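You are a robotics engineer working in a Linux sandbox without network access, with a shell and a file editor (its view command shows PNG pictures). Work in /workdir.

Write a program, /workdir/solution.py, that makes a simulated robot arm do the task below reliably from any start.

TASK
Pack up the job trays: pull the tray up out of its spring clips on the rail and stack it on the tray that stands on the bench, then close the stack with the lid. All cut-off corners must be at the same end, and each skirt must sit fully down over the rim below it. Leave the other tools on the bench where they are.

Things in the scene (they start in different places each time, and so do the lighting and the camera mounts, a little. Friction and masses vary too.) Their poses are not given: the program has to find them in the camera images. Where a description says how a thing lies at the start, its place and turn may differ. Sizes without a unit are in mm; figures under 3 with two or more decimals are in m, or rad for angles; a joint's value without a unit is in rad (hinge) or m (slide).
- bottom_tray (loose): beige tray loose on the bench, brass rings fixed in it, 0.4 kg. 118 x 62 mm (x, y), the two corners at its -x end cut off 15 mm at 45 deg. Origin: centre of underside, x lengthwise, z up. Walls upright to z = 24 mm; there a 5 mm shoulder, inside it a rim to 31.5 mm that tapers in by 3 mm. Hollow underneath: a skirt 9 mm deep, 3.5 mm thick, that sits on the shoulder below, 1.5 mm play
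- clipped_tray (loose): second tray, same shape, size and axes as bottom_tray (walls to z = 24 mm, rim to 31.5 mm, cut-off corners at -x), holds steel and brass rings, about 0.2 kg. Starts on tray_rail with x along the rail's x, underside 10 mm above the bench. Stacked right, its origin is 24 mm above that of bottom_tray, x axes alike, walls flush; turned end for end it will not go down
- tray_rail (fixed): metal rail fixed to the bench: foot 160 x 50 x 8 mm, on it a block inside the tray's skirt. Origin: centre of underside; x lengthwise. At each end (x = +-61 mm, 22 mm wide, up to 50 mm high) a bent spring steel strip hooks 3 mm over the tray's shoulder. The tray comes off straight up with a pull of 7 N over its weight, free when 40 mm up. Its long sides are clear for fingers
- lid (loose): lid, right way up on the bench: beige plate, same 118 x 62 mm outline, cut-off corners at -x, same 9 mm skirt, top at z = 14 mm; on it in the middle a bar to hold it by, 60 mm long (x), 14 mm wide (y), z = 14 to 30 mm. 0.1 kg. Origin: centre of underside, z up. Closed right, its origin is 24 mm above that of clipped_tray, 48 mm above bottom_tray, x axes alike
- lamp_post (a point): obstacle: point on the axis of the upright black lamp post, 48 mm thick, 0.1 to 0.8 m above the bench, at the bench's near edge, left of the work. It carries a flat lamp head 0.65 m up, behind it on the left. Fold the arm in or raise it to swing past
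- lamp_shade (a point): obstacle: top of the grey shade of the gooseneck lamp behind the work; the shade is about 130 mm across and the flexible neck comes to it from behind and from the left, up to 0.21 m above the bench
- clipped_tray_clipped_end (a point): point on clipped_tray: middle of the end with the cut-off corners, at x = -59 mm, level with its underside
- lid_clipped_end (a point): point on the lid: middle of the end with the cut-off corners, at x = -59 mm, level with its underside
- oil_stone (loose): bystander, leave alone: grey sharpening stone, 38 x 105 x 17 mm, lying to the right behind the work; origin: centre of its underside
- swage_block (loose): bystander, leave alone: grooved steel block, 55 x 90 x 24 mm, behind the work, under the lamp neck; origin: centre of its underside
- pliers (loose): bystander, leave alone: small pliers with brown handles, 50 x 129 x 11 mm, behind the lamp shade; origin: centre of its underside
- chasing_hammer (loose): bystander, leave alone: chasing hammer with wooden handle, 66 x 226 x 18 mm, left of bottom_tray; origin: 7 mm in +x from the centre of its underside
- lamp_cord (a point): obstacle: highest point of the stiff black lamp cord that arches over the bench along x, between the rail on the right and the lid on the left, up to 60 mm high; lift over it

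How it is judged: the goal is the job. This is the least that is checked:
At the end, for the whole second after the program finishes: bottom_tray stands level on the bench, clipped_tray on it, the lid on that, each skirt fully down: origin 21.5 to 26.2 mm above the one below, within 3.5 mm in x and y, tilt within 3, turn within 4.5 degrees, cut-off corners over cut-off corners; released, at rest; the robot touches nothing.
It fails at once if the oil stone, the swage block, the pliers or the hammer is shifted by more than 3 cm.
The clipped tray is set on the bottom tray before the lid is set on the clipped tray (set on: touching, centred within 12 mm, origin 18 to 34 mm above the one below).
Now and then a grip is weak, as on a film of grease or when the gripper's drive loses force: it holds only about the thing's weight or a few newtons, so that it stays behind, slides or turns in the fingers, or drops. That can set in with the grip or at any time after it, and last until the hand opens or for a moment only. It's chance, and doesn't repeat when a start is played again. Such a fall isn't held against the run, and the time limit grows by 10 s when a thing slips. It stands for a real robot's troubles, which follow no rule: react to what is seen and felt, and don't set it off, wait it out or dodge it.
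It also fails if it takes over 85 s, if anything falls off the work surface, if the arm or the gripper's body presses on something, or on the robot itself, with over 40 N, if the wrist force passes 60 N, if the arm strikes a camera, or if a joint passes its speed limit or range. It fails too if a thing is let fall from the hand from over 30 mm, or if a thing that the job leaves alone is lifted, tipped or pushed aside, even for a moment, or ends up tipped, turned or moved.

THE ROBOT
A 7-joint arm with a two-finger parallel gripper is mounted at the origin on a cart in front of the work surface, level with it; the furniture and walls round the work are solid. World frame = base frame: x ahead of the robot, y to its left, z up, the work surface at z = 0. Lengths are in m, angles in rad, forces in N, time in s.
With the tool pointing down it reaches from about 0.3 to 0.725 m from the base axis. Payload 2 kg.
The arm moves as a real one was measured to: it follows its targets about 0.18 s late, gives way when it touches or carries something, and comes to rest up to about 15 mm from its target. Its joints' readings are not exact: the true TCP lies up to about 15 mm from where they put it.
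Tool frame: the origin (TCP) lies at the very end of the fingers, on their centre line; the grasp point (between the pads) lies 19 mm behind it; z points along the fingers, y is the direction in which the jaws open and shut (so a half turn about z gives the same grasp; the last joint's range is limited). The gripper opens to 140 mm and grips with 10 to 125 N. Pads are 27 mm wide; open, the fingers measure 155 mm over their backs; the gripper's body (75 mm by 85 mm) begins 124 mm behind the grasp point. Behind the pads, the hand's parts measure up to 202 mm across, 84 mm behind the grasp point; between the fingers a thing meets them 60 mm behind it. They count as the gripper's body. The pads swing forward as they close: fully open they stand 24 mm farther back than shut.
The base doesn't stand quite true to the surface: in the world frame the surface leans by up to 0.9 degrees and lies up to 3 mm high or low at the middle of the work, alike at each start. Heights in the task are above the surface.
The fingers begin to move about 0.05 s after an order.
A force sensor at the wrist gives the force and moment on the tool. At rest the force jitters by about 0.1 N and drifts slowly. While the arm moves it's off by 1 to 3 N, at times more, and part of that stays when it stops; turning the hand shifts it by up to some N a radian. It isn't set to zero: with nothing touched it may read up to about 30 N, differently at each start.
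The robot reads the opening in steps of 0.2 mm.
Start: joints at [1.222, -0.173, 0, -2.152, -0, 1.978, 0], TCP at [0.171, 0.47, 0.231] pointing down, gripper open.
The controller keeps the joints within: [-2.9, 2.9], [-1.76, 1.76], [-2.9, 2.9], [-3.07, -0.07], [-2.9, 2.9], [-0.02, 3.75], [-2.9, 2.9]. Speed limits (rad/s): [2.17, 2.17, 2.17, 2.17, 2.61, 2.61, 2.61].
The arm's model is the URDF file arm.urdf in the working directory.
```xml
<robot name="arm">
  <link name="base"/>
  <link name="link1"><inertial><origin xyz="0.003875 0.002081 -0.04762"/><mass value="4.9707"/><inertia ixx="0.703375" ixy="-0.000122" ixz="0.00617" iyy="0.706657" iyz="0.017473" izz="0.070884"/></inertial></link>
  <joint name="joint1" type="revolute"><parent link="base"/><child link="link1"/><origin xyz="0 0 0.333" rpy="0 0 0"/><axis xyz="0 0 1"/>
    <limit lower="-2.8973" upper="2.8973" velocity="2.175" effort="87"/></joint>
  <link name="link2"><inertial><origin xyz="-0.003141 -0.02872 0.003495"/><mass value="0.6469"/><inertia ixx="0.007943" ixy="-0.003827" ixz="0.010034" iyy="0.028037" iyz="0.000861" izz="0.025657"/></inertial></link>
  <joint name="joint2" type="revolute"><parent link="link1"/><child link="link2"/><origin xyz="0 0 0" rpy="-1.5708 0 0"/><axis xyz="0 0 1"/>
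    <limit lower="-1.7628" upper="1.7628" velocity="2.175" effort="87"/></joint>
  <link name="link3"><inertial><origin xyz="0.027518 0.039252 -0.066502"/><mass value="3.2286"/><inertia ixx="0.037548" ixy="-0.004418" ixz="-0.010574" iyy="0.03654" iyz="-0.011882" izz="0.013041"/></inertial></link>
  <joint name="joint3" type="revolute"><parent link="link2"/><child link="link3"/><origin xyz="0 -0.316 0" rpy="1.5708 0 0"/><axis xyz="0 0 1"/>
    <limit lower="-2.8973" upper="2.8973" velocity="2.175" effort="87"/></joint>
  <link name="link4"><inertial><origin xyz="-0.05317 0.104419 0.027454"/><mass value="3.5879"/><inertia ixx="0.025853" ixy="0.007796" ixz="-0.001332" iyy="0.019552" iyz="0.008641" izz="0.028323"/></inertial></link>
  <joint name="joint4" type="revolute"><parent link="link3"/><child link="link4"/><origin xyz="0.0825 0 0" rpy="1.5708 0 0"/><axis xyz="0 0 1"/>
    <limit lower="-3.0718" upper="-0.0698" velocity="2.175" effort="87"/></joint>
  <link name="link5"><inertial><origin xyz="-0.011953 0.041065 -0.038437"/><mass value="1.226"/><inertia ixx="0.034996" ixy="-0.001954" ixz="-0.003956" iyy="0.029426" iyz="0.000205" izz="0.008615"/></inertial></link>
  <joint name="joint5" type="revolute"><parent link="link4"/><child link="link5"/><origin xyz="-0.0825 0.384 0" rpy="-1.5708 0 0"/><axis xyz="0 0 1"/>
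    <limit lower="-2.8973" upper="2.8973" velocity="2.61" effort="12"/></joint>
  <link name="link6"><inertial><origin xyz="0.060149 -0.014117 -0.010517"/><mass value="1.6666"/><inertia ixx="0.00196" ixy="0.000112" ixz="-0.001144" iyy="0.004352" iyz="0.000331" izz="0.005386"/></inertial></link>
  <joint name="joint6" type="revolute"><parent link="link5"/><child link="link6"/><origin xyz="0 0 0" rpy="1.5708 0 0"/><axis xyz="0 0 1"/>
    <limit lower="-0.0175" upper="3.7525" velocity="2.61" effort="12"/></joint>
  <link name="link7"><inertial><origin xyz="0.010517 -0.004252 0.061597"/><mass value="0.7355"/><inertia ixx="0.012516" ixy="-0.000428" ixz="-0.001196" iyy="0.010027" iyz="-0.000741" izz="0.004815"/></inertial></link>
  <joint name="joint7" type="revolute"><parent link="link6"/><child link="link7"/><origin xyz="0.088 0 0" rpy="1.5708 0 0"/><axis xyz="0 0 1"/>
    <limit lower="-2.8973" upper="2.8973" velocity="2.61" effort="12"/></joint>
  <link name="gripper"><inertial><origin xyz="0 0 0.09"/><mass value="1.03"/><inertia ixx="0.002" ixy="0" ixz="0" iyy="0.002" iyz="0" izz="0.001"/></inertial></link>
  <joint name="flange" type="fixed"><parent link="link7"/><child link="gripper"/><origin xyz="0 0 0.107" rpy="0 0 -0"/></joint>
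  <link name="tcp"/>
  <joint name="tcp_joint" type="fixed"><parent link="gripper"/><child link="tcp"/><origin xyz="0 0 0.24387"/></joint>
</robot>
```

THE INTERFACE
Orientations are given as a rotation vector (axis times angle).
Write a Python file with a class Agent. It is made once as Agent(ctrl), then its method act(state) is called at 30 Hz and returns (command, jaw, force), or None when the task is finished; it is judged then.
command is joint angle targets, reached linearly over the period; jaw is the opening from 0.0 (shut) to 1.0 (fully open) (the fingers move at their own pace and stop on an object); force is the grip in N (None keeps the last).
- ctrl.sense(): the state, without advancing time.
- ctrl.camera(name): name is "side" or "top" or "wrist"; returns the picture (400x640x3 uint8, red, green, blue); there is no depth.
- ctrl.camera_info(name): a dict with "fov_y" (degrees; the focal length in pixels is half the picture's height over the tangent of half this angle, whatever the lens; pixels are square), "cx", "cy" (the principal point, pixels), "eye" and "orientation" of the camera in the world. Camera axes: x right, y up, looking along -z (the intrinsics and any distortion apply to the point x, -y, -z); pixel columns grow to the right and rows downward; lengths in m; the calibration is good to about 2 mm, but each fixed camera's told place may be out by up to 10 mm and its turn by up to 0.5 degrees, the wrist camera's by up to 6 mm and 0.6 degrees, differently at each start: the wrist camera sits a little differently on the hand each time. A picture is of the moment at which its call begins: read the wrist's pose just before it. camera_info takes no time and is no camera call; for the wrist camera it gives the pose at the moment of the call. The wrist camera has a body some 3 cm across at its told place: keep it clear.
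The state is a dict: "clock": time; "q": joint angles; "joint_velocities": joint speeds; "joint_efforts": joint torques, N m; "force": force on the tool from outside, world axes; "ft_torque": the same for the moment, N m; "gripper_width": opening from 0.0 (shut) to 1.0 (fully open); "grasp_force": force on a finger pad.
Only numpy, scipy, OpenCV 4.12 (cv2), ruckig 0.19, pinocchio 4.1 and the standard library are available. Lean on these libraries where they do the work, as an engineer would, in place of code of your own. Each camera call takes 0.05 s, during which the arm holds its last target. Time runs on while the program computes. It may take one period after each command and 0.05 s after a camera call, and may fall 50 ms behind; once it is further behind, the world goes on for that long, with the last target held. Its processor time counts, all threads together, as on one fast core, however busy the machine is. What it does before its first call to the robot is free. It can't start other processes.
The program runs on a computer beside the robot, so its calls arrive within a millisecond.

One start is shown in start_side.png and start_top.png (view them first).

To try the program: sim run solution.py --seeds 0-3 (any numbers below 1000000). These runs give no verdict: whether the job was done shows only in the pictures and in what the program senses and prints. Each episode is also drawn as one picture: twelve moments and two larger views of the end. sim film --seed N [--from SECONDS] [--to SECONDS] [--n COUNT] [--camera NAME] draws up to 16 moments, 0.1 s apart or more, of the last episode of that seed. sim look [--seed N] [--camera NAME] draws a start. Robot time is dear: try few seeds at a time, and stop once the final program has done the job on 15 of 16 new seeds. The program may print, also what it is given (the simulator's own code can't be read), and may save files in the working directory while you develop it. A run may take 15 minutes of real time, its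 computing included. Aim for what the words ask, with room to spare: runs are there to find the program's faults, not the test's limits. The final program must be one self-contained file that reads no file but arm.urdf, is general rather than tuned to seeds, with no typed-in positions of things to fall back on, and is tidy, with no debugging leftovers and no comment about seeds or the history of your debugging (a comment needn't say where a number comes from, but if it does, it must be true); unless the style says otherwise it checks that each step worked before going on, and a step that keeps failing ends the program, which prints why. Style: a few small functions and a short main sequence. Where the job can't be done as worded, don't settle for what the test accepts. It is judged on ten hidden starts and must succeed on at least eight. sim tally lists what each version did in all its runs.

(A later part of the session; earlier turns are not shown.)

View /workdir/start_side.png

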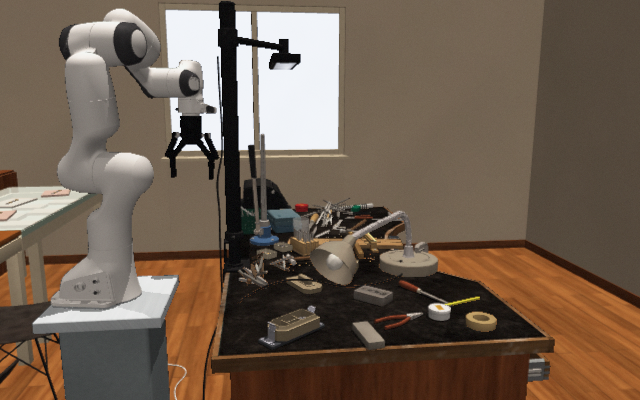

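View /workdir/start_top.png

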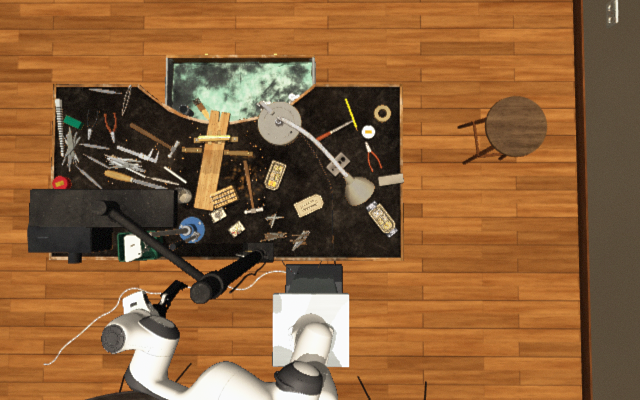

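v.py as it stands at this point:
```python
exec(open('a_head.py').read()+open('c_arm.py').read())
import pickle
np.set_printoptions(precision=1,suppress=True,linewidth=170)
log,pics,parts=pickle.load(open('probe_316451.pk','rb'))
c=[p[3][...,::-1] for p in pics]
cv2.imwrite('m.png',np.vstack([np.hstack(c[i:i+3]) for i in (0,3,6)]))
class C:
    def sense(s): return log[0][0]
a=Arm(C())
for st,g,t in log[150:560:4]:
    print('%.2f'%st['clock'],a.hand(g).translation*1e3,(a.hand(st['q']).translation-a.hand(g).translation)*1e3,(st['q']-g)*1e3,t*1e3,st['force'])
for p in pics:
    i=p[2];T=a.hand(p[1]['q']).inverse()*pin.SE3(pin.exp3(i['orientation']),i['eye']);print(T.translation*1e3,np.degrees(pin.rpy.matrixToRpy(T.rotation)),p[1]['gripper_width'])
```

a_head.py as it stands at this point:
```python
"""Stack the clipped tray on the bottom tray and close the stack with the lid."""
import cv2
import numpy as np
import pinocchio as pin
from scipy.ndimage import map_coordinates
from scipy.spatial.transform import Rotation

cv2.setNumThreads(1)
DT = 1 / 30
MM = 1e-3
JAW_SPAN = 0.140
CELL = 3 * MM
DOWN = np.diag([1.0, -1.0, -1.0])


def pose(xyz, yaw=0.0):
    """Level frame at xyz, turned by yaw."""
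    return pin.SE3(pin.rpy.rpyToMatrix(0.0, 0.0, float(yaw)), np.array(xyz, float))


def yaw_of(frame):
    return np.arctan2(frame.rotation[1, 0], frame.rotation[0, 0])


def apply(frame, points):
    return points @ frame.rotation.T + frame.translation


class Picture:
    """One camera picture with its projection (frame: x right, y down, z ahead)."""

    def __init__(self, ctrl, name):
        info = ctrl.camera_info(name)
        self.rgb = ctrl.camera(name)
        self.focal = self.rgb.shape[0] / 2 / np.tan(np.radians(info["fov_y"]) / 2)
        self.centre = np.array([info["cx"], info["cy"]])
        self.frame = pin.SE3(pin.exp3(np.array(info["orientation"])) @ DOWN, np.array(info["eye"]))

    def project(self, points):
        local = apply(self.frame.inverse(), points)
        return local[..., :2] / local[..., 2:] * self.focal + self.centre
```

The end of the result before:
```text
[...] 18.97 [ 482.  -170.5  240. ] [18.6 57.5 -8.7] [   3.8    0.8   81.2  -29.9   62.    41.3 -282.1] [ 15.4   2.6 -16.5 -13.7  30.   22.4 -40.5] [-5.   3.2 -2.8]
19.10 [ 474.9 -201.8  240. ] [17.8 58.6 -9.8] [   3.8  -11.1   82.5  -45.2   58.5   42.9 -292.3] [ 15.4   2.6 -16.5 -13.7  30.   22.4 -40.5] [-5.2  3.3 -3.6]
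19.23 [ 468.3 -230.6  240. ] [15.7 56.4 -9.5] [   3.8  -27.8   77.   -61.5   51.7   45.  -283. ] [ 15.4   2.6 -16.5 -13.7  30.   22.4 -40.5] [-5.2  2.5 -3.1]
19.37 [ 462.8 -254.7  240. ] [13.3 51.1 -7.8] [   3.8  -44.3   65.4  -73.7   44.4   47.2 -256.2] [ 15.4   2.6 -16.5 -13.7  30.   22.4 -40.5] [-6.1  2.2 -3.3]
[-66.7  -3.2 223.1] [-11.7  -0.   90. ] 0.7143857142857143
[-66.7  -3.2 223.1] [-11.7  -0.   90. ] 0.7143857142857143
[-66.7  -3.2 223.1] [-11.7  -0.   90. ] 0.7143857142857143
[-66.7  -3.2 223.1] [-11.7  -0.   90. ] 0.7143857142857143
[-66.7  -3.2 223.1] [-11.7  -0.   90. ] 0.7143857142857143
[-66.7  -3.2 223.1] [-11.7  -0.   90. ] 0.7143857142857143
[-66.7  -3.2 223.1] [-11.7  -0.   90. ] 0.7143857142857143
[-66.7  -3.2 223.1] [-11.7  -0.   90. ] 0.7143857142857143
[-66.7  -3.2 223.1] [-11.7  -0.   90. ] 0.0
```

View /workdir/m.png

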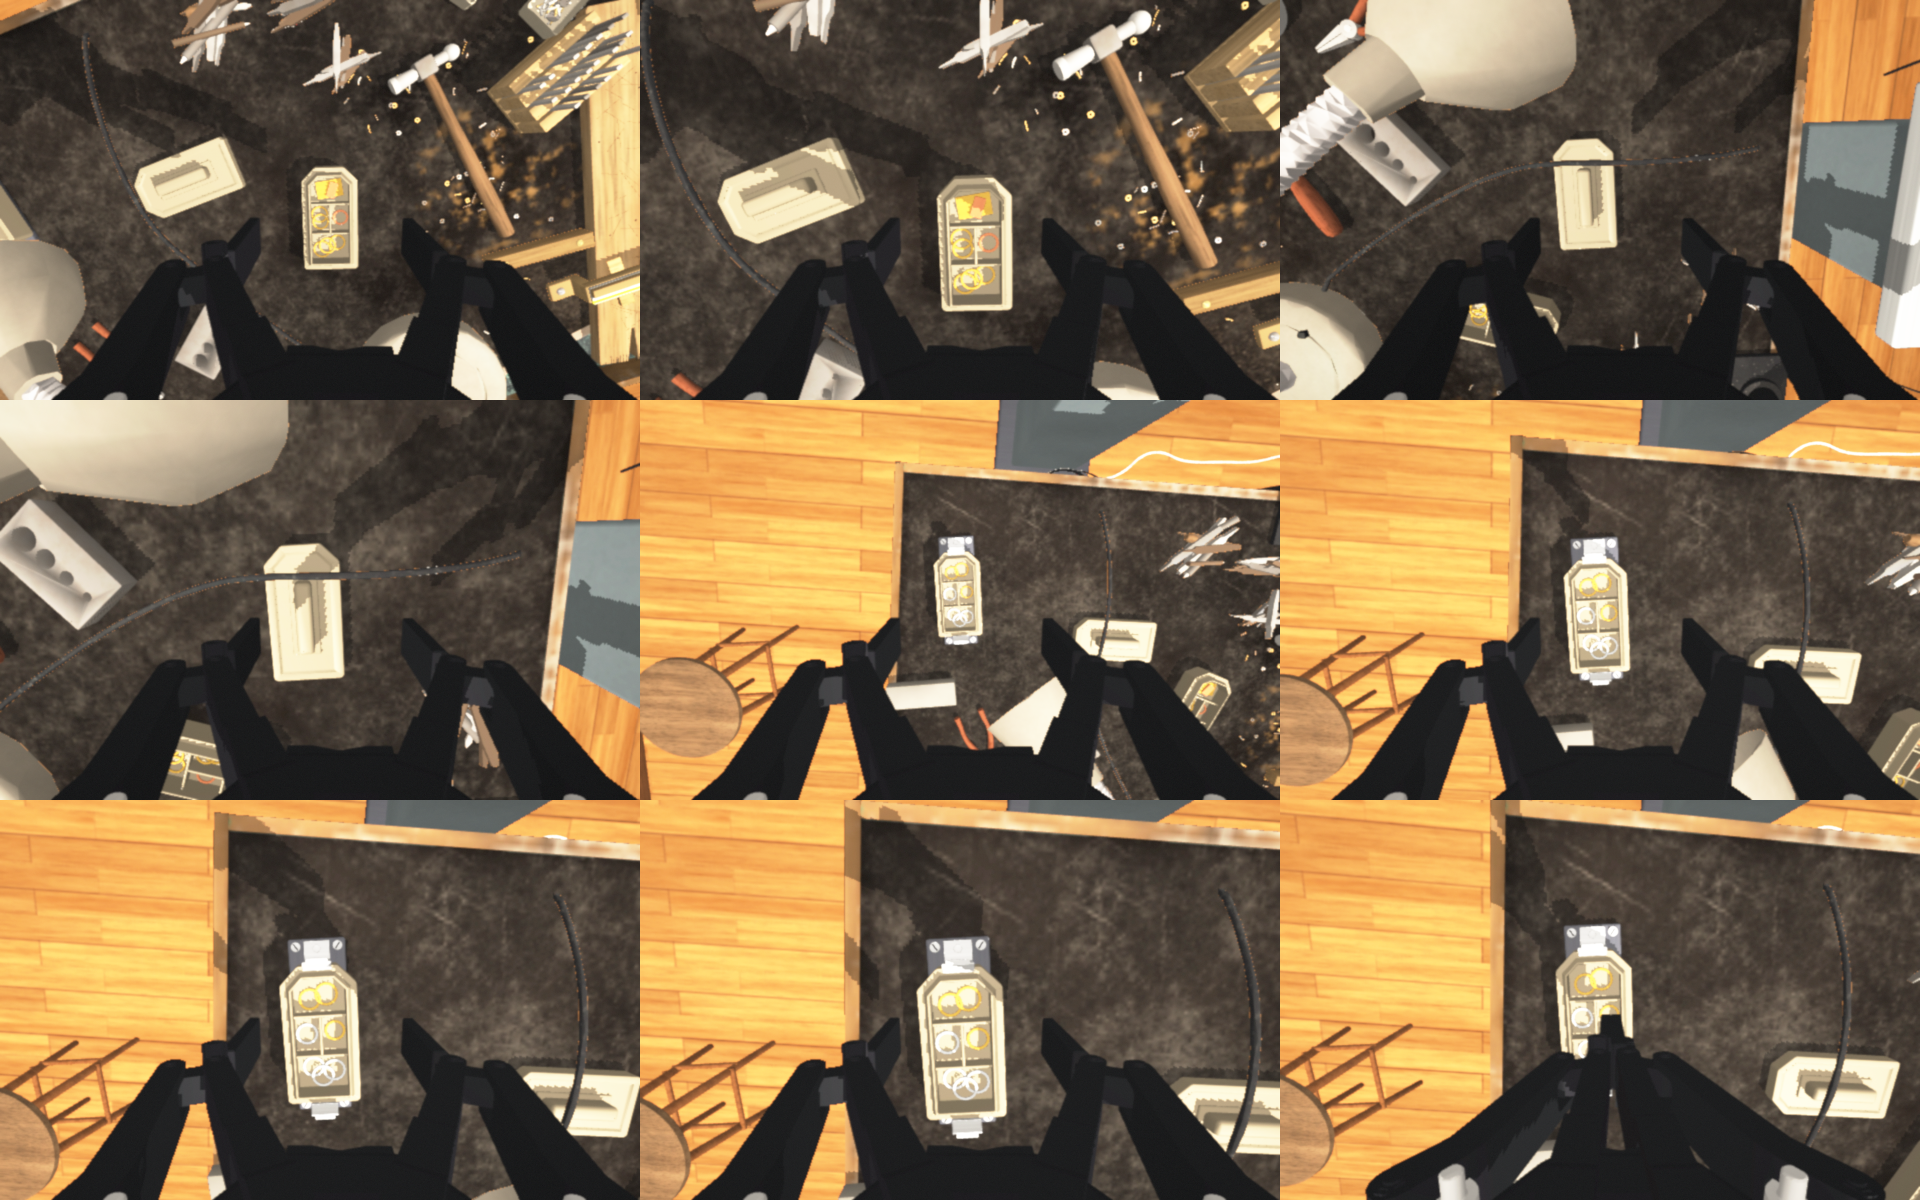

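```bash
cd /workdir; cat > idn.py <<'E'
exec(open('a_head.py').read()+open('c_arm.py').read())
import pickle
np.set_printoptions(precision=2,suppress=True,linewidth=170)
log,pics,parts=pickle.load(open('probe_316451.pk','rb'))
class C:
    def sense(s): return log[0][0]
a=Arm(C());m,d=a.model,a.data
t=np.array([l[0]['clock'] for l in log]);q=np.array([l[0]['q'] for l in log]);v=np.array([l[0]['joint_velocities'] for l in log]);e=np.array([l[0]['joint_efforts'] for l in log]);u=np.array([l[1]+l[2] for l in log])
acc=np.gradient(v,t,axis=0)
for i in range(190,310,6): print('%.2f'%t[i],e[i]-pin.rnea(m,d,q[i],v[i],acc[i]),v[i]*1e3)
for dl in (1,2,3):
  for mode in (0,1):
    A=[];b=[]
    for i in range(10,len(t)-1):
        J=pin.computeFrameJacobian(m,d,q[i],m.getFrameId('gripper' if mode else 'tcp'),pin.LOCAL_WORLD_ALIGNED)
        x=u[i-dl]-q[i];P=J[:3].T@J[:3];R=J[3:].T@J[3:]
        A.append(np.c_[np.diag(x),P@x,R@x,-np.diag(v[i]),-P@v[i],-R@v[i]]);b.append(e[i]-pin.rnea(m,d,q[i],v[i],0*v[i]))
    A=np.vstack(A);b=np.hstack(b);s=np.linalg.lstsq(A,b)[0];print(dl,mode,s,(A@s-b).reshape(-1,7).std(0))
r=np.array([e[i]-pin.rnea(m,d,q[i],v[i],acc[i]) for i in range(len(t))])
for j in range(7):
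    print(j,[ (round(np.median(r[k,j]),2) if k.any() else None) for lo,hi in ((-1,-.1),(-.1,-.008),(.008,.1),(.1,1)) for k in [(v[:,j]>lo)&(v[:,j]<hi)]])
print(q[270:275].std(0)*1e3)
E
python3 idn.py
```

```text
6.90 [-0.27  1.07  0.53  0.96 -0.85 -0.48  0.5 ] [ -1.71   3.93   8.4   16.76 -39.82   0.99  48.02]
7.10 [-0.39  1.04  0.53  0.97 -0.89 -0.62  0.62] [  0.41  31.02  13.18  44.95 -34.99 -29.45  46.9 ]
7.30 [-0.59  0.89  0.51  1.1  -0.87 -0.63  0.75] [  1.44  33.38   6.11  42.42 -18.5  -30.08  24.74]
7.50 [-0.78  0.99  0.63  0.96 -0.84 -0.71  0.62] [  0.18  21.05   0.93  25.9   -6.19 -17.83   8.35]
7.70 [-0.81  0.99  0.58  1.04 -0.8  -0.69  0.45] [ 1.28  4.18 -0.02 10.02  0.46 -7.09  1.32]
7.95 [-0.76  1.03  0.59  0.94 -0.77 -0.61  0.48] [ 0.26 -2.    0.23  0.7  -0.38 -1.37 -0.12]
8.15 [-0.6   0.99  0.62  0.3  -0.8   0.08  0.64] [  2.56  47.85   0.6   -0.25 -12.06   0.02   9.69]
8.35 [-0.68  0.82  0.51 -1.32 -0.88  0.59  0.55] [  1.45 257.88  -0.19 -71.75 -50.87 314.58  32.37]
8.55 [-0.92  1.    0.27 -1.39 -0.75  0.18  0.36] [   0.45  331.97    2.11 -117.68  -65.37  402.16   38.51]
8.75 [-0.74  1.09  0.42 -1.44 -0.83 -0.    0.5 ] [  0.41 108.94  -0.1   -2.45 -14.45  99.28   8.68]
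8.95 [-0.76 -1.07  0.58 -0.27 -0.86  0.39  0.45] [ 0.11 -1.26 -0.27  1.43 -0.87 11.97 -0.49]
9.15 [-0.77 -0.92  0.59 -0.38 -0.79  0.29  0.49] [ 0.12  1.48 -0.2   0.44  0.07  0.68  0.13]
9.35 [-0.82 -1.14  0.47 -1.32 -0.75  0.17  0.61] [-0.34 -4.39  0.43 -0.31 -0.32 28.39 -1.14]
9.55 [-1.12 -1.04  0.35 -1.55 -0.83  0.21  0.57] [ -1.73 -53.9    1.25 -70.54  -1.13  58.01   0.72]
9.75 [-0.95 -1.1   0.57 -1.47 -0.78  0.19  0.53] [  -5.98  -72.29   -0.31 -105.64    0.2    55.01   -0.68]
9.95 [-1.07 -1.19  0.41 -1.52 -0.78  0.35  0.53] [ -6.15 -51.76   0.57 -77.38   0.78  34.39   1.04]
10.15 [-1.02 -1.07  0.47 -1.46 -0.7   0.26  0.59] [ -2.08 -19.74  -0.21 -31.17   1.29  16.23   0.65]
10.35 [-1.06 -1.11  0.47 -1.5  -0.64  0.23  0.53] [ 0.46 -0.28 -0.45 -4.3   1.03  4.73  0.78]
10.60 [-1.03 -1.16  0.53 -1.64 -0.68  0.29  0.42] [-0.64 -0.01  0.   -2.06  0.83  0.26  0.29]
10.80 [-0.82 -1.19  0.24 -1.64 -0.79  0.28 -0.69] [ -4.03 -29.85   0.42 -32.83 -21.16   1.11 -47.29]
1 0 [ 46.17  45.44  50.24  17.98  34.08  24.59  16.55 130.9   -6.09   9.26   9.09   9.09   4.8    4.9    4.59   3.1   13.99  -1.13] [0.35 0.39 0.38 0.57 0.19 0.33 0.18]
1 1 [ 40.32  25.95  44.89  22.33  35.77  21.62  11.49 250.5    4.86   8.36   6.27   8.78   5.68   4.98   3.18   2.27  30.97   0.86] [0.24 0.35 0.21 0.36 0.14 0.18 0.14]
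2 0 [ 50.49  55.7   52.54  18.61  34.61  31.98  18.7  170.36  -9.97   8.59   9.89   7.99   5.1    4.22   5.21   2.93  15.94  -1.57] [0.37 0.33 0.38 0.5  0.16 0.31 0.18]
2 1 [ 44.08  29.16  47.39  23.95  36.06  25.37  10.65 338.44   8.47   7.78   6.55   7.45   6.13   4.33   3.19   1.83  36.38   1.23] [0.15 0.23 0.14 0.25 0.09 0.11 0.1 ]
3 0 [ 51.07  66.39  53.6   17.71  34.75  38.95  20.59 209.58 -14.48   7.07  10.09   6.48   4.94   3.15   5.27   2.56  15.62  -1.84] [0.42 0.42 0.4  0.48 0.16 0.28 0.2 ]
3 1 [ 44.72  33.14  48.92  23.16  35.95  28.01   9.17 433.89  12.27   6.48   6.75   5.58   5.88   3.36   2.8    1.35  37.58   1.39] [0.13 0.24 0.11 0.25 0.07 0.07 0.09]
0 [np.float64(-0.49), np.float64(-0.98), np.float64(0.58), None]
1 [np.float64(-1.3), np.float64(-1.39), np.float64(0.82), np.float64(0.76)]
2 [np.float64(-0.96), np.float64(-1.01), np.float64(0.48), np.float64(0.43)]
3 [np.float64(-1.42), np.float64(-1.46), np.float64(1.05), np.float64(1.03)]
4 [None, np.float64(-0.87), np.float64(1.05), np.float64(1.07)]
5 [np.float64(-0.63), np.float64(-0.62), np.float64(0.27), np.float64(0.24)]
6 [np.float64(-0.53), np.float64(-0.53), np.float64(0.54), np.float64(0.5)]
[0.26 3.36 0.   4.75 0.   2.76 0.  ]
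```

```bash
cd /workdir; cat > c_arm.py <<'E'


def ease(seconds):
    """Minimum-jerk progress from 0 to 1, one value per period."""
    t = np.linspace(0, 1, int(seconds / DT) + 2)[1:]
    return t ** 3 * (10 - 15 * t + 6 * t * t)


class Arm:
    """Motions, as generators of commands. The hand frame is the TCP with z up and y across
    the jaws. Cartesian motions leave joint 1 alone, which keeps the elbow off the lamp post."""

    # Approximate impedance and dry friction of the arm, used to cancel its lag and stiction.
    JOINT_K = np.diag([40.0, 30, 50, 25, 35, 25, 10])
    JOINT_D = np.diag([5.0, 6, 5, 5, 3, 2, 1])
    FLANGE_K = np.diag([400.0] * 3 + [15.0] * 3)
    FLANGE_D = np.diag([37.0] * 3 + [2.0] * 3)
    FRICTION = np.array([0.78, 1.1, 0.75, 1.25, 0.95, 0.45, 0.53])
    G = [0.8, 0.5, 2.0, 0.003]

    def __init__(self, ctrl):
        self.model = pin.buildModelFromUrdf("arm.urdf")
        self.data = self.model.createData()
        self.state = ctrl.sense()
        self.goal = self.state["q"].copy()
        self.sent = deque([self.goal] * 4, maxlen=4)
        self.trim = np.zeros(7)
        self.opening, self.grip = JAW_SPAN, None

    def hand(self, q=None):
        pin.framesForwardKinematics(self.model, self.data, self.state["q"] if q is None else q)
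        return self.data.oMf[self.model.getFrameId("tcp")] * pin.SE3(DOWN, np.zeros(3))

    def jacobian(self, q, link):
        return pin.computeFrameJacobian(
            self.model, self.data, q, self.model.getFrameId(link), pin.LOCAL_WORLD_ALIGNED)

    def solve(self, target, q):
        """Joint angles near q that put the hand at target."""
        q = q.copy()
        for _ in range(40):
            error = np.concatenate(offset(self.hand(q), target))
            if abs(error).max() < 1e-6:
                return q
            q[1:] += np.clip(np.linalg.solve(self.jacobian(q, "tcp")[:, 1:], error), -0.3, 0.3)
            q = np.clip(q, self.model.lowerPositionLimit + 0.08, self.model.upperPositionLimit - 0.08)
        raise Failure(f"the hand cannot reach {target.translation.round(3)}")

    def step(self, goal, integrate=True):
        """The command for one period. The integrator is left off in contact."""
        speed = (goal - self.goal) / DT
        accel = (goal - 2 * self.sent[-1] + self.sent[-2]) / DT ** 2
        error = self.sent[-3] - self.state["q"]
        self.goal = goal
        self.sent.append(goal)
        G=self.G
        if integrate:
            self.trim = np.clip(self.trim + G[2] * DT * np.clip(error, -0.01, 0.01), -0.04, 0.04)
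        jac = self.jacobian(goal, "gripper")
        torque = ((self.JOINT_D + jac.T @ self.FLANGE_D @ jac) @ speed
                  + pin.crba(self.model, self.data, goal) @ np.clip(accel, -4, 4)
                  + G[0] * self.FRICTION * np.tanh(speed / 0.005 + error / G[3]))
        lead = np.linalg.solve(self.JOINT_K + jac.T @ self.FLANGE_K @ jac, torque)
        return goal + lead + G[1] * error + self.trim, self.opening / JAW_SPAN, self.grip

    def wait(self, seconds, integrate=True):
        for _ in range(round(seconds / DT)):
            yield self.step(self.goal, integrate)

    def move_joints(self, q):
        start = self.goal
        for s in ease(0.4 + 1.2 * abs(q - start).max()):
            yield self.step(start + s * (q - start))

    def move(self, target, speed=0.22, integrate=True):
        """Straight line to target at the given mean speed."""
        start = self.hand(self.goal)
        shift, turn = offset(start, target)
        for s in ease(0.45 + max(np.linalg.norm(shift) / speed, np.linalg.norm(turn))):
            via = pin.SE3(pin.exp3(s * turn) @ start.rotation, start.translation + s * shift)
            yield self.step(self.solve(via, self.goal), integrate)

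    def settle(self, tolerance=0.6 * MM):
        """Wait, for a second at most, until the hand rests on its goal."""
        yield from self.wait(0.2)
        for _ in range(30):
            shift, turn = offset(self.hand(), self.hand(self.goal))
            if np.linalg.norm(shift) < tolerance and np.linalg.norm(turn) < 8 * tolerance:
                return
            yield self.step(self.goal)
E
sed -i 's/^import cv2/from collections import deque\n\nimport cv2/' a_head.py
python3 - <<'E'
s=open('/workdir/a_head.py').read()
s=s.replace('def apply(','''def offset(start, end):
    """Shift and turn, in world axes, that take one frame to another."""
    return end.translation - start.translation, pin.log3(end.rotation @ start.rotation.T)


def apply(''')
open('/workdir/a_head.py','w').write(s)
E
cat > rep.py <<'E'
exec(open('a_head.py').read()+open('b_top.py').read()+open('c_arm.py').read())
import pickle
np.set_printoptions(precision=2,suppress=True,linewidth=170)
log,pics,parts=pickle.load(open('probe_316451.pk','rb'))
class P:
    def __init__(s,q,delay=.07,fs=1,bias=np.array([-.2,-.28,-.26,-.2,.09,-.18,0])):
        s.q=q.copy();s.v=0*q;s.a=Arm(s);s.h=DT/6;s.buf=deque([q.copy()]*round(delay/s.h));s.last=q.copy();s.F=Arm.FRICTION*fs;s.b=bias;s.f=0*q
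    def sense(s): return {'q':s.q.copy()}
    def go(s,u):
        a=s.a;J=a.jacobian(s.q,'gripper');K=a.JOINT_K+J.T@a.FLANGE_K@J;D=a.JOINT_D+J.T@a.FLANGE_D@J
        M=pin.crba(a.model,a.data,s.q)+.1*np.eye(7);W=np.linalg.inv(M+s.h*D)*s.h
        for k in range(6):
            s.buf.append(s.last+(u-s.last)*(k+1)/6);x=s.buf.popleft()
            v=s.v+W@(K@(x-s.q)-D@s.v-s.b+s.f)
            for it in range(5):
                for j in range(7):
                    n=min(max(s.f[j]-v[j]/W[j,j],-s.F[j]),s.F[j]);v=v+W[j]*(n-s.f[j]);s.f[j]=n
            s.v=v;s.q=s.q+v*s.h
        s.last=u.copy()
for dl in (.04,.07,.1):
    p=P(log[0][0]['q'],dl);E=[]
    for i in range(600):
        E.append(p.q-log[i][0]['q'])
        for _ in range(1 if i==0 else round((log[i+1][0]['clock']-log[i][0]['clock'])/DT)): p.go(log[i][1]+log[i][2])
    print(dl,np.std(E,0)*1e3)
def test(G):
  out=''
  for fs,dl in((1,.07),(.7,.09),(1.3,.055)):
    p=P(log[230][0]['q'],dl,fs);a=Arm(p);a.G=G;r=[]
    for T,sp in ((pose([.45,-.28,.2],.3),.22),(pose([.45,-.28,.06],.3),.22),(pose([.455,-.277,.02],.32),.1),(pose([.68,.15,.1],-.2),.22),(pose([.682,.148,.07],-.2),.1),(pose([.682,.148,.04],-.2),.02)):
        mx=0
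        for c in a.move(T,sp): p.go(c[0]);a.state=p.sense();mx=max(mx,np.linalg.norm(offset(a.hand(),a.hand(a.sent[-3]))[0][:2]))
        e=[]
        for c in a.wait(1.2): p.go(c[0]);a.state=p.sense();e.append(np.linalg.norm(offset(a.hand(),T)[0]))
        r.append([mx,e[6],e[15],max(e[25:])])
    r=np.array(r)*1e3;out+=f' | {r.mean(0)} {r[-1,0]:.1f}'
  return f'{G}{out}'
from multiprocessing import Pool
for o in Pool(4).map(test,[[f,kp,ki,w] for f in (.7,.9) for kp in (0,.5) for ki in (1.5,3) for w in (.003,.008,.02)]): print(o)
E
OMP_NUM_THREADS=1 python3 rep.py
```

```text
0.04 [ 8.8  11.58  4.81  8.58  3.3   7.13 19.65]
0.07 [1.7  4.95 3.16 3.67 3.04 2.7  6.89]
0.1 [ 6.57 11.49  4.39  6.03  2.93  6.2   9.57]
[0.7, 0, 1.5, 0.003] | [3.08 1.76 1.57 1.35] 1.6 | [2.54 1.74 1.1  0.93] 1.4 | [4.85 2.97 2.59 2.37] 4.2
[0.7, 0, 1.5, 0.008] | [3.55 2.15 2.06 1.71] 1.8 | [2.96 2.14 1.53 1.29] 1.9 | [5.46 3.41 3.01 2.77] 4.1
[0.7, 0, 1.5, 0.02] | [3.99 2.47 2.46 2.25] 1.9 | [3.21 2.64 2.28 1.97] 3.2 | [5.85 3.74 3.35 3.04] 4.0
[0.7, 0, 3, 0.003] | [3.82 1.71 0.94 0.71] 3.3 | [2.9  1.32 1.24 0.66] 1.5 | [4.9  2.46 1.74 1.71] 4.7
[0.7, 0, 3, 0.008] | [4.25 1.84 1.23 1.07] 3.8 | [4.1  2.24 1.38 1.02] 2.4 | [5.56 3.57 2.91 2.27] 5.2
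[0.7, 0, 3, 0.02] | [4.61 2.02 1.63 1.24] 4.4 | [4.21 3.24 2.41 1.25] 3.0 | [6.27 4.07 3.65 3.18] 6.0
[0.7, 0.5, 1.5, 0.003] | [2.33 1.32 1.21 1.09] 1.2 | [2.06 0.87 0.9  0.69] 0.8 | [3.67 2.23 1.9  1.75] 3.6
[0.7, 0.5, 1.5, 0.008] | [2.54 1.55 1.42 1.27] 1.5 | [2.45 1.33 1.15 0.98] 0.9 | [3.96 2.39 2.13 1.9 ] 3.2
[0.7, 0.5, 1.5, 0.02] | [2.65 1.73 1.63 1.43] 1.4 | [2.61 1.6  1.39 1.19] 1.2 | [4.21 2.62 2.41 2.17] 3.7
[0.7, 0.5, 3, 0.003] | [2.88 1.11 0.79 0.65] 2.8 | [2.3  1.1  1.02 0.59] 1.1 | [3.49 1.81 1.5  1.48] 2.5
[0.7, 0.5, 3, 0.008] | [3.24 1.27 0.95 0.93] 2.9 | [3.43 1.28 1.24 0.72] 1.2 | [4.41 2.32 1.75 1.58] 3.8
[0.7, 0.5, 3, 0.02] | [3.52 1.3  1.12 0.92] 3.0 | [3.77 1.67 1.21 0.9 ] 2.0 | [4.98 3.06 1.96 1.85] 4.8
[0.9, 0, 1.5, 0.003] | [1.93 0.94 0.83 0.77] 0.9 | [2.34 0.94 1.3  0.75] 0.8 | [3.98 2.66 2.11 1.95] 3.7
[0.9, 0, 1.5, 0.008] | [2.35 1.23 1.11 1.07] 1.2 | [2.39 1.65 1.08 1.05] 1.5 | [4.52 3.22 2.78 2.34] 3.8
[0.9, 0, 1.5, 0.02] | [2.56 1.52 1.41 1.27] 1.4 | [3.22 2.71 2.07 1.67] 2.3 | [5.1  3.59 3.47 2.94] 4.6
[0.9, 0, 3, 0.003] | [2.98 0.96 1.14 0.91] 3.2 | [2.11 1.35 2.   0.72] 1.4 | [4.24 2.18 1.59 1.48] 1.8
[0.9, 0, 3, 0.008] | [3.02 1.28 1.18 0.93] 3.9 | [2.7  0.9  2.03 1.24] 1.7 | [5.55 2.97 2.28 1.94] 3.9
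[0.9, 0, 3, 0.02] | [3.17 1.77 1.2  0.88] 4.2 | [4.15 2.32 2.03 1.4 ] 2.3 | [6.19 3.56 3.11 2.4 ] 4.3
[0.9, 0.5, 1.5, 0.003] | [1.89 0.92 0.82 0.82] 1.3 | [1.88 1.19 1.11 0.94] 1.1 | [2.86 1.96 1.75 1.53] 1.8
[0.9, 0.5, 1.5, 0.008] | [1.92 1.03 1.   0.93] 1.0 | [2.   0.89 0.97 0.78] 1.2 | [3.38 2.35 2.17 1.99] 3.0
[0.9, 0.5, 1.5, 0.02] | [1.93 1.23 1.14 1.02] 1.0 | [2.82 1.77 1.42 1.16] 1.4 | [3.9  2.59 2.56 2.36] 4.3
[0.9, 0.5, 3, 0.003] | [2.34 0.84 0.6  0.55] 2.3 | [1.98 1.53 1.03 1.02] 0.9 | [2.91 1.83 1.43 0.99] 1.4
[0.9, 0.5, 3, 0.008] | [2.65 0.95 0.74 0.65] 2.6 | [2.15 0.91 1.32 0.59] 1.2 | [3.92 2.21 1.73 1.54] 2.0
[0.9, 0.5, 3, 0.02] | [3.13 0.93 0.92 0.83] 2.6 | [3.27 1.66 1.15 0.95] 1.9 | [4.67 2.55 1.89 1.87] 3.3
```

```bash
cd /workdir; cat > v2.py <<'E'
import pickle,cv2,numpy as np
log,pics,parts=pickle.load(open('probe_316451.pk','rb'))
r=[]
for k in (1,3,7):
    im=pics[k][3][125:345,245:390];f=im.astype(float)
    y=np.clip((f[...,1]-f[...,2])*4+40,0,255).astype('u1')
    r.append(np.hstack([im[...,::-1],cv2.merge([y]*3)]) if k==7 else im[...,::-1])
cv2.imwrite('m.png',cv2.resize(np.hstack(r),None,fx=3.4,fy=3.4,interpolation=cv2.INTER_CUBIC))
np.set_printoptions(linewidth=200)
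print(pics[1][3][250,292:312].T,pics[1][3][250,362:380].T,pics[1][3][168:186,333].T,pics[7][3][250,272:292].T,sep='\n')
E
python3 v2.py
```

View /workdir/m.png

```text
[[ 42  42  42  43  45  48  78 167 238 240 214 189 178 152 138 177 237 240 223 226]
 [ 35  35  38  38  38  40  68 148 222 224 191 171 160 136 124 158 221 224 201 203]
 [ 31  31  32  32  35  38  56 118 177 180 152 136 126 109 100 126 176 182 159 154]]
[[240 247 242 242 249 251 252 252 251 232 150  85  76  74  70  67  66  65]
 [224 234 226 227 239 243 244 244 241 214 132  76  67  64  61  58  59  56]
 [182 194 183 184 201 209 211 212 207 170 105  61  57  55  52  49  50  48]]
[[ 49  49  49  49  49  52  66  98 115 130 161 191 195 194 193 186 165 150]
 [ 44  44  43  44  43  46  59  87 103 115 142 170 176 174 174 168 148 134]
 [ 38  39  38  39  38  40  50  72  85  94 115 139 142 140 139 134 120 108]]
[[ 52  50  51  51  50  49  48  48  64 162 247 253 253 251 231 199 168 150 186 245]
 [ 45  45  46  45  45  45  45  44  58 144 234 247 248 243 213 178 151 135 166 230]
 [ 40  38  40  40  41  40  39  39  49 114 193 218 219 209 171 142 121 108 133 188]]
```

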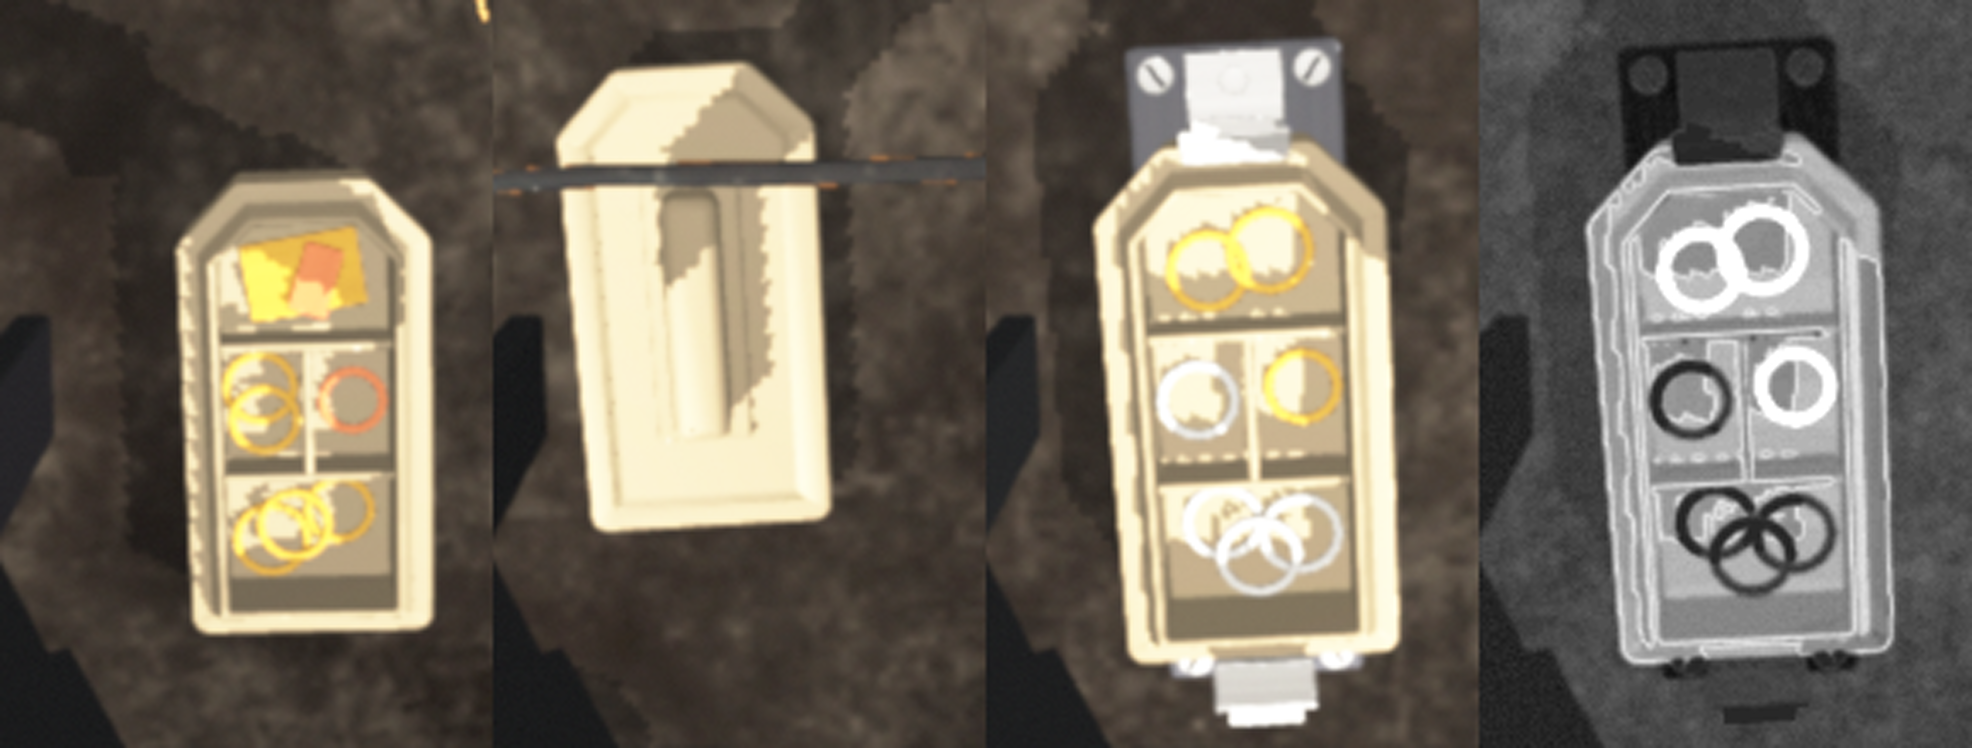

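```bash
cd /workdir; cat > b_fit.py <<'E'


def silhouette(picture, frame, height):
    """Points along a part's silhouette, in its own frame, and their outward image normals."""
    corners = np.array([(x, y, z) for z in (0, height) for x, y in OUTLINE])
    pixels = picture.project(apply(frame, corners))
    hull = cv2.convexHull(np.float32(pixels), returnPoints=False).ravel()
    points, normals = [], []
    for a, b in zip(hull, np.roll(hull, -1)):
        count = int(np.linalg.norm((corners[b] - corners[a])[:2]) / (2.5 * MM))
        du, dv = pixels[b] - pixels[a]
        for point in np.linspace(corners[a], corners[b], count + 1)[1:-1]:
            points.append(point)
            normals.append((dv, -du))
    return np.array(points), normals / np.linalg.norm(normals, axis=1, keepdims=True)


def match_outline(picture, guesses, height, reach):
    """The guess, slid by up to reach pixels, whose silhouette has the most contrast."""
    shifts = np.mgrid[-reach:reach + 1:2, -reach:reach + 1:2].reshape(2, -1).T
    stride = np.array([1, picture.rgb.shape[1]])
    best = (-1, None, None)
    for guess in guesses:
        points, normals = silhouette(picture, guess, height)
        pixels = picture.project(apply(guess, points))
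        inside, outside = (
            picture.solid.take((np.int64(pixels + side * normals + 0.5) @ stride)[:, None]
                               + shifts @ stride, mode="clip") for side in (-2.5, 2.5))
        score = np.maximum(inside - outside, 0).mean(0)
        if score.max() > best[0]:
            best = (score.max(), guess, shifts[score.argmax()])
    _, guess, shift = best
    depth = picture.frame.actInv(guess.translation)[2]
    return moved(guess, picture.frame.rotation[:, :2] @ shift * depth / picture.focal)


def find_edges(picture, pixels, normals, reach):
    """Distance along each normal to the step from part to bench, and whether there is one."""
    steps = np.arange(-reach - 2, reach + 2.1, 0.5)
    rays = (pixels[:, None] + steps[:, None] * normals[:, None]).T[::-1]
    coarse, fine = (-np.gradient(map_coordinates(image, rays, order=1, mode="nearest").T, axis=1)
                    for image in (picture.solid, picture.beige))
    coarse *= abs(steps) <= reach
    distance = steps[coarse.argmax(1)]
    for _ in range(2):
        weight = np.maximum(fine, 1e-3) ** 2 * (abs(steps - distance[:, None]) <= 1.6)
        distance = weight @ steps / weight.sum(1)
    return distance, coarse.max(1) > 0.06


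def fit_outline(picture, guesses, height, reach, tilt_sd):
    """A part's pose from a wrist picture, and the share of its outline that agrees with it."""
    start = match_outline(picture, guesses, height, reach)
    prior = np.diag(1 / np.array([0.02, 0.02, 0.02, tilt_sd, tilt_sd, 0.3]) ** 2)

    def frame(x):
        return pin.SE3(pin.exp3(x[3:]) @ start.rotation, start.translation + x[:3])

    x = np.zeros(6)
    for search, cutoff in [(6, 8), (5, 5), (4, 3), (3, 2), (3, 1.5), (3, 1.2), (3, 1.2)]:
        points, normals = silhouette(picture, frame(x), height)
        pixels = picture.project(apply(frame(x), points))
        distance, seen = find_edges(picture, pixels, normals, search)
        jac = np.array([((picture.project(apply(frame(x + d), points)) - pixels) * normals).sum(1)
                        for d in 1e-5 * np.eye(6)]) / 1e-5
        weighted = jac * seen * np.maximum(1 - (distance / cutoff) ** 2, 0) ** 2
        x += np.linalg.solve(weighted @ jac.T + prior, weighted @ distance - prior @ x)
    return frame(x), np.mean(seen & (abs(distance) < 1))
E
python3 - <<'E'
s=open('/workdir/a_head.py').read()
s=s.replace('def yaw_of(','''def moved(frame, shift):
    return pin.SE3(frame.rotation, frame.translation + shift)


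def yaw_of(''').replace('DOWN = ','OUTLINE = MM * np.array([(59, -31), (59, 31), (-44, 31), (-59, 16), (-59, -16), (-44, -31)])\nDOWN = ',1)
s=s.replace('''
    def project''','''        # "beige" is high on the parts; "solid" squashes it to 0 on the bench and 1 on a part.
        self.beige = np.float32(self.rgb) @ np.float32([0, 2.5, -1.5])
        sample = self.beige[100:300:3, 200:440:3]
        bench = np.percentile(sample[sample > 25], 35)
        self.solid = np.log(np.clip(self.beige / bench, 1, np.e))

    def project''')
open('/workdir/a_head.py','w').write(s)
E
cat > v3.py <<'E'
exec(''.join(open(f).read() for f in('a_head.py','b_top.py','b_fit.py','c_arm.py')))
import pickle,time
np.set_printoptions(precision=1,suppress=True,linewidth=170)
log,pics,parts=pickle.load(open('probe_316451.pk','rb'))
class C:
    def __init__(s,i,im): s.i=i;s.im=im
    def camera_info(s,n): return s.i
    def camera(s,n): return s.im
for n,st,i,im in pics:
    p=Picture(C(i,im),'');x,y,w=parts['bcl'.index(n)];h=.014 if n=='l' else .024
    for sd in (.005,.1):
        t=time.time();T,q=fit_outline(p,[pose([x,y,z+.01*(n=='c')],w+d+f) for z in(-.012,0,.012) for d in(-.1,-.05,0,.05,.1) for f in(0,np.pi)],h,36,sd)
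        print(n,T.translation*1e3,np.degrees(pin.rpy.matrixToRpy(T.rotation)),'%.2f %.3f'%(q,time.time()-t),end='   ')
    print()
E
python3 v3.py
```

```text
b [636.3  85.8   4.2] [  0.1   0.  -16.4] 0.94 0.032   b [636.5  86.1   5. ] [  1.2   4.6 -16.2] 1.00 0.030   
b [634.3  87.3   3.9] [  0.   -0.  -16.2] 0.97 0.032   b [634.5  87.7   3.7] [  1.1  -0.2 -16.2] 0.98 0.029   
l [526.4 -51.7  -0.7] [-0.   0.  93.1] 0.98 0.028   l [526.6 -51.7  -0.5] [-1.2  0.5 93. ] 0.98 0.029   
l [526.2 -50.1  -0.7] [-0.1  0.  93.2] 0.98 0.029   l [526.3 -50.2  -0.4] [-0.9  0.6 93.1] 0.98 0.029   
c [ 483.5 -294.2   17.3] [   0.     0.  -171.3] 0.77 0.029   c [ 483.6 -294.4   17.3] [   0.7    0.8 -171.2] 0.77 0.030   
c [ 483.5 -291.7   12.4] [  -0.     0.  -171.1] 0.71 0.028   c [ 483.6 -291.5   12.5] [  -0.7   -0.  -171.1] 0.70 0.027   
c [ 474.2 -292.4   10.6] [-0.1 -0.   9.2] 0.72 0.028   c [ 474.1 -293.2    9.8] [-2.4 -1.4  9.2] 0.71 0.028   
c [ 473.7 -292.1    9.5] [-0.1 -0.   9.2] 0.76 0.028   c [ 473.4 -292.1    9.5] [ 0.1 -0.8  9.2] 0.75 0.029   
c [ 454.5 -295.9   10.6] [  -0.    0. -171.] 0.52 0.031   c [ 454.2 -293.7   10.7] [  -6.8    1.3 -170.9] 0.53 0.029
```

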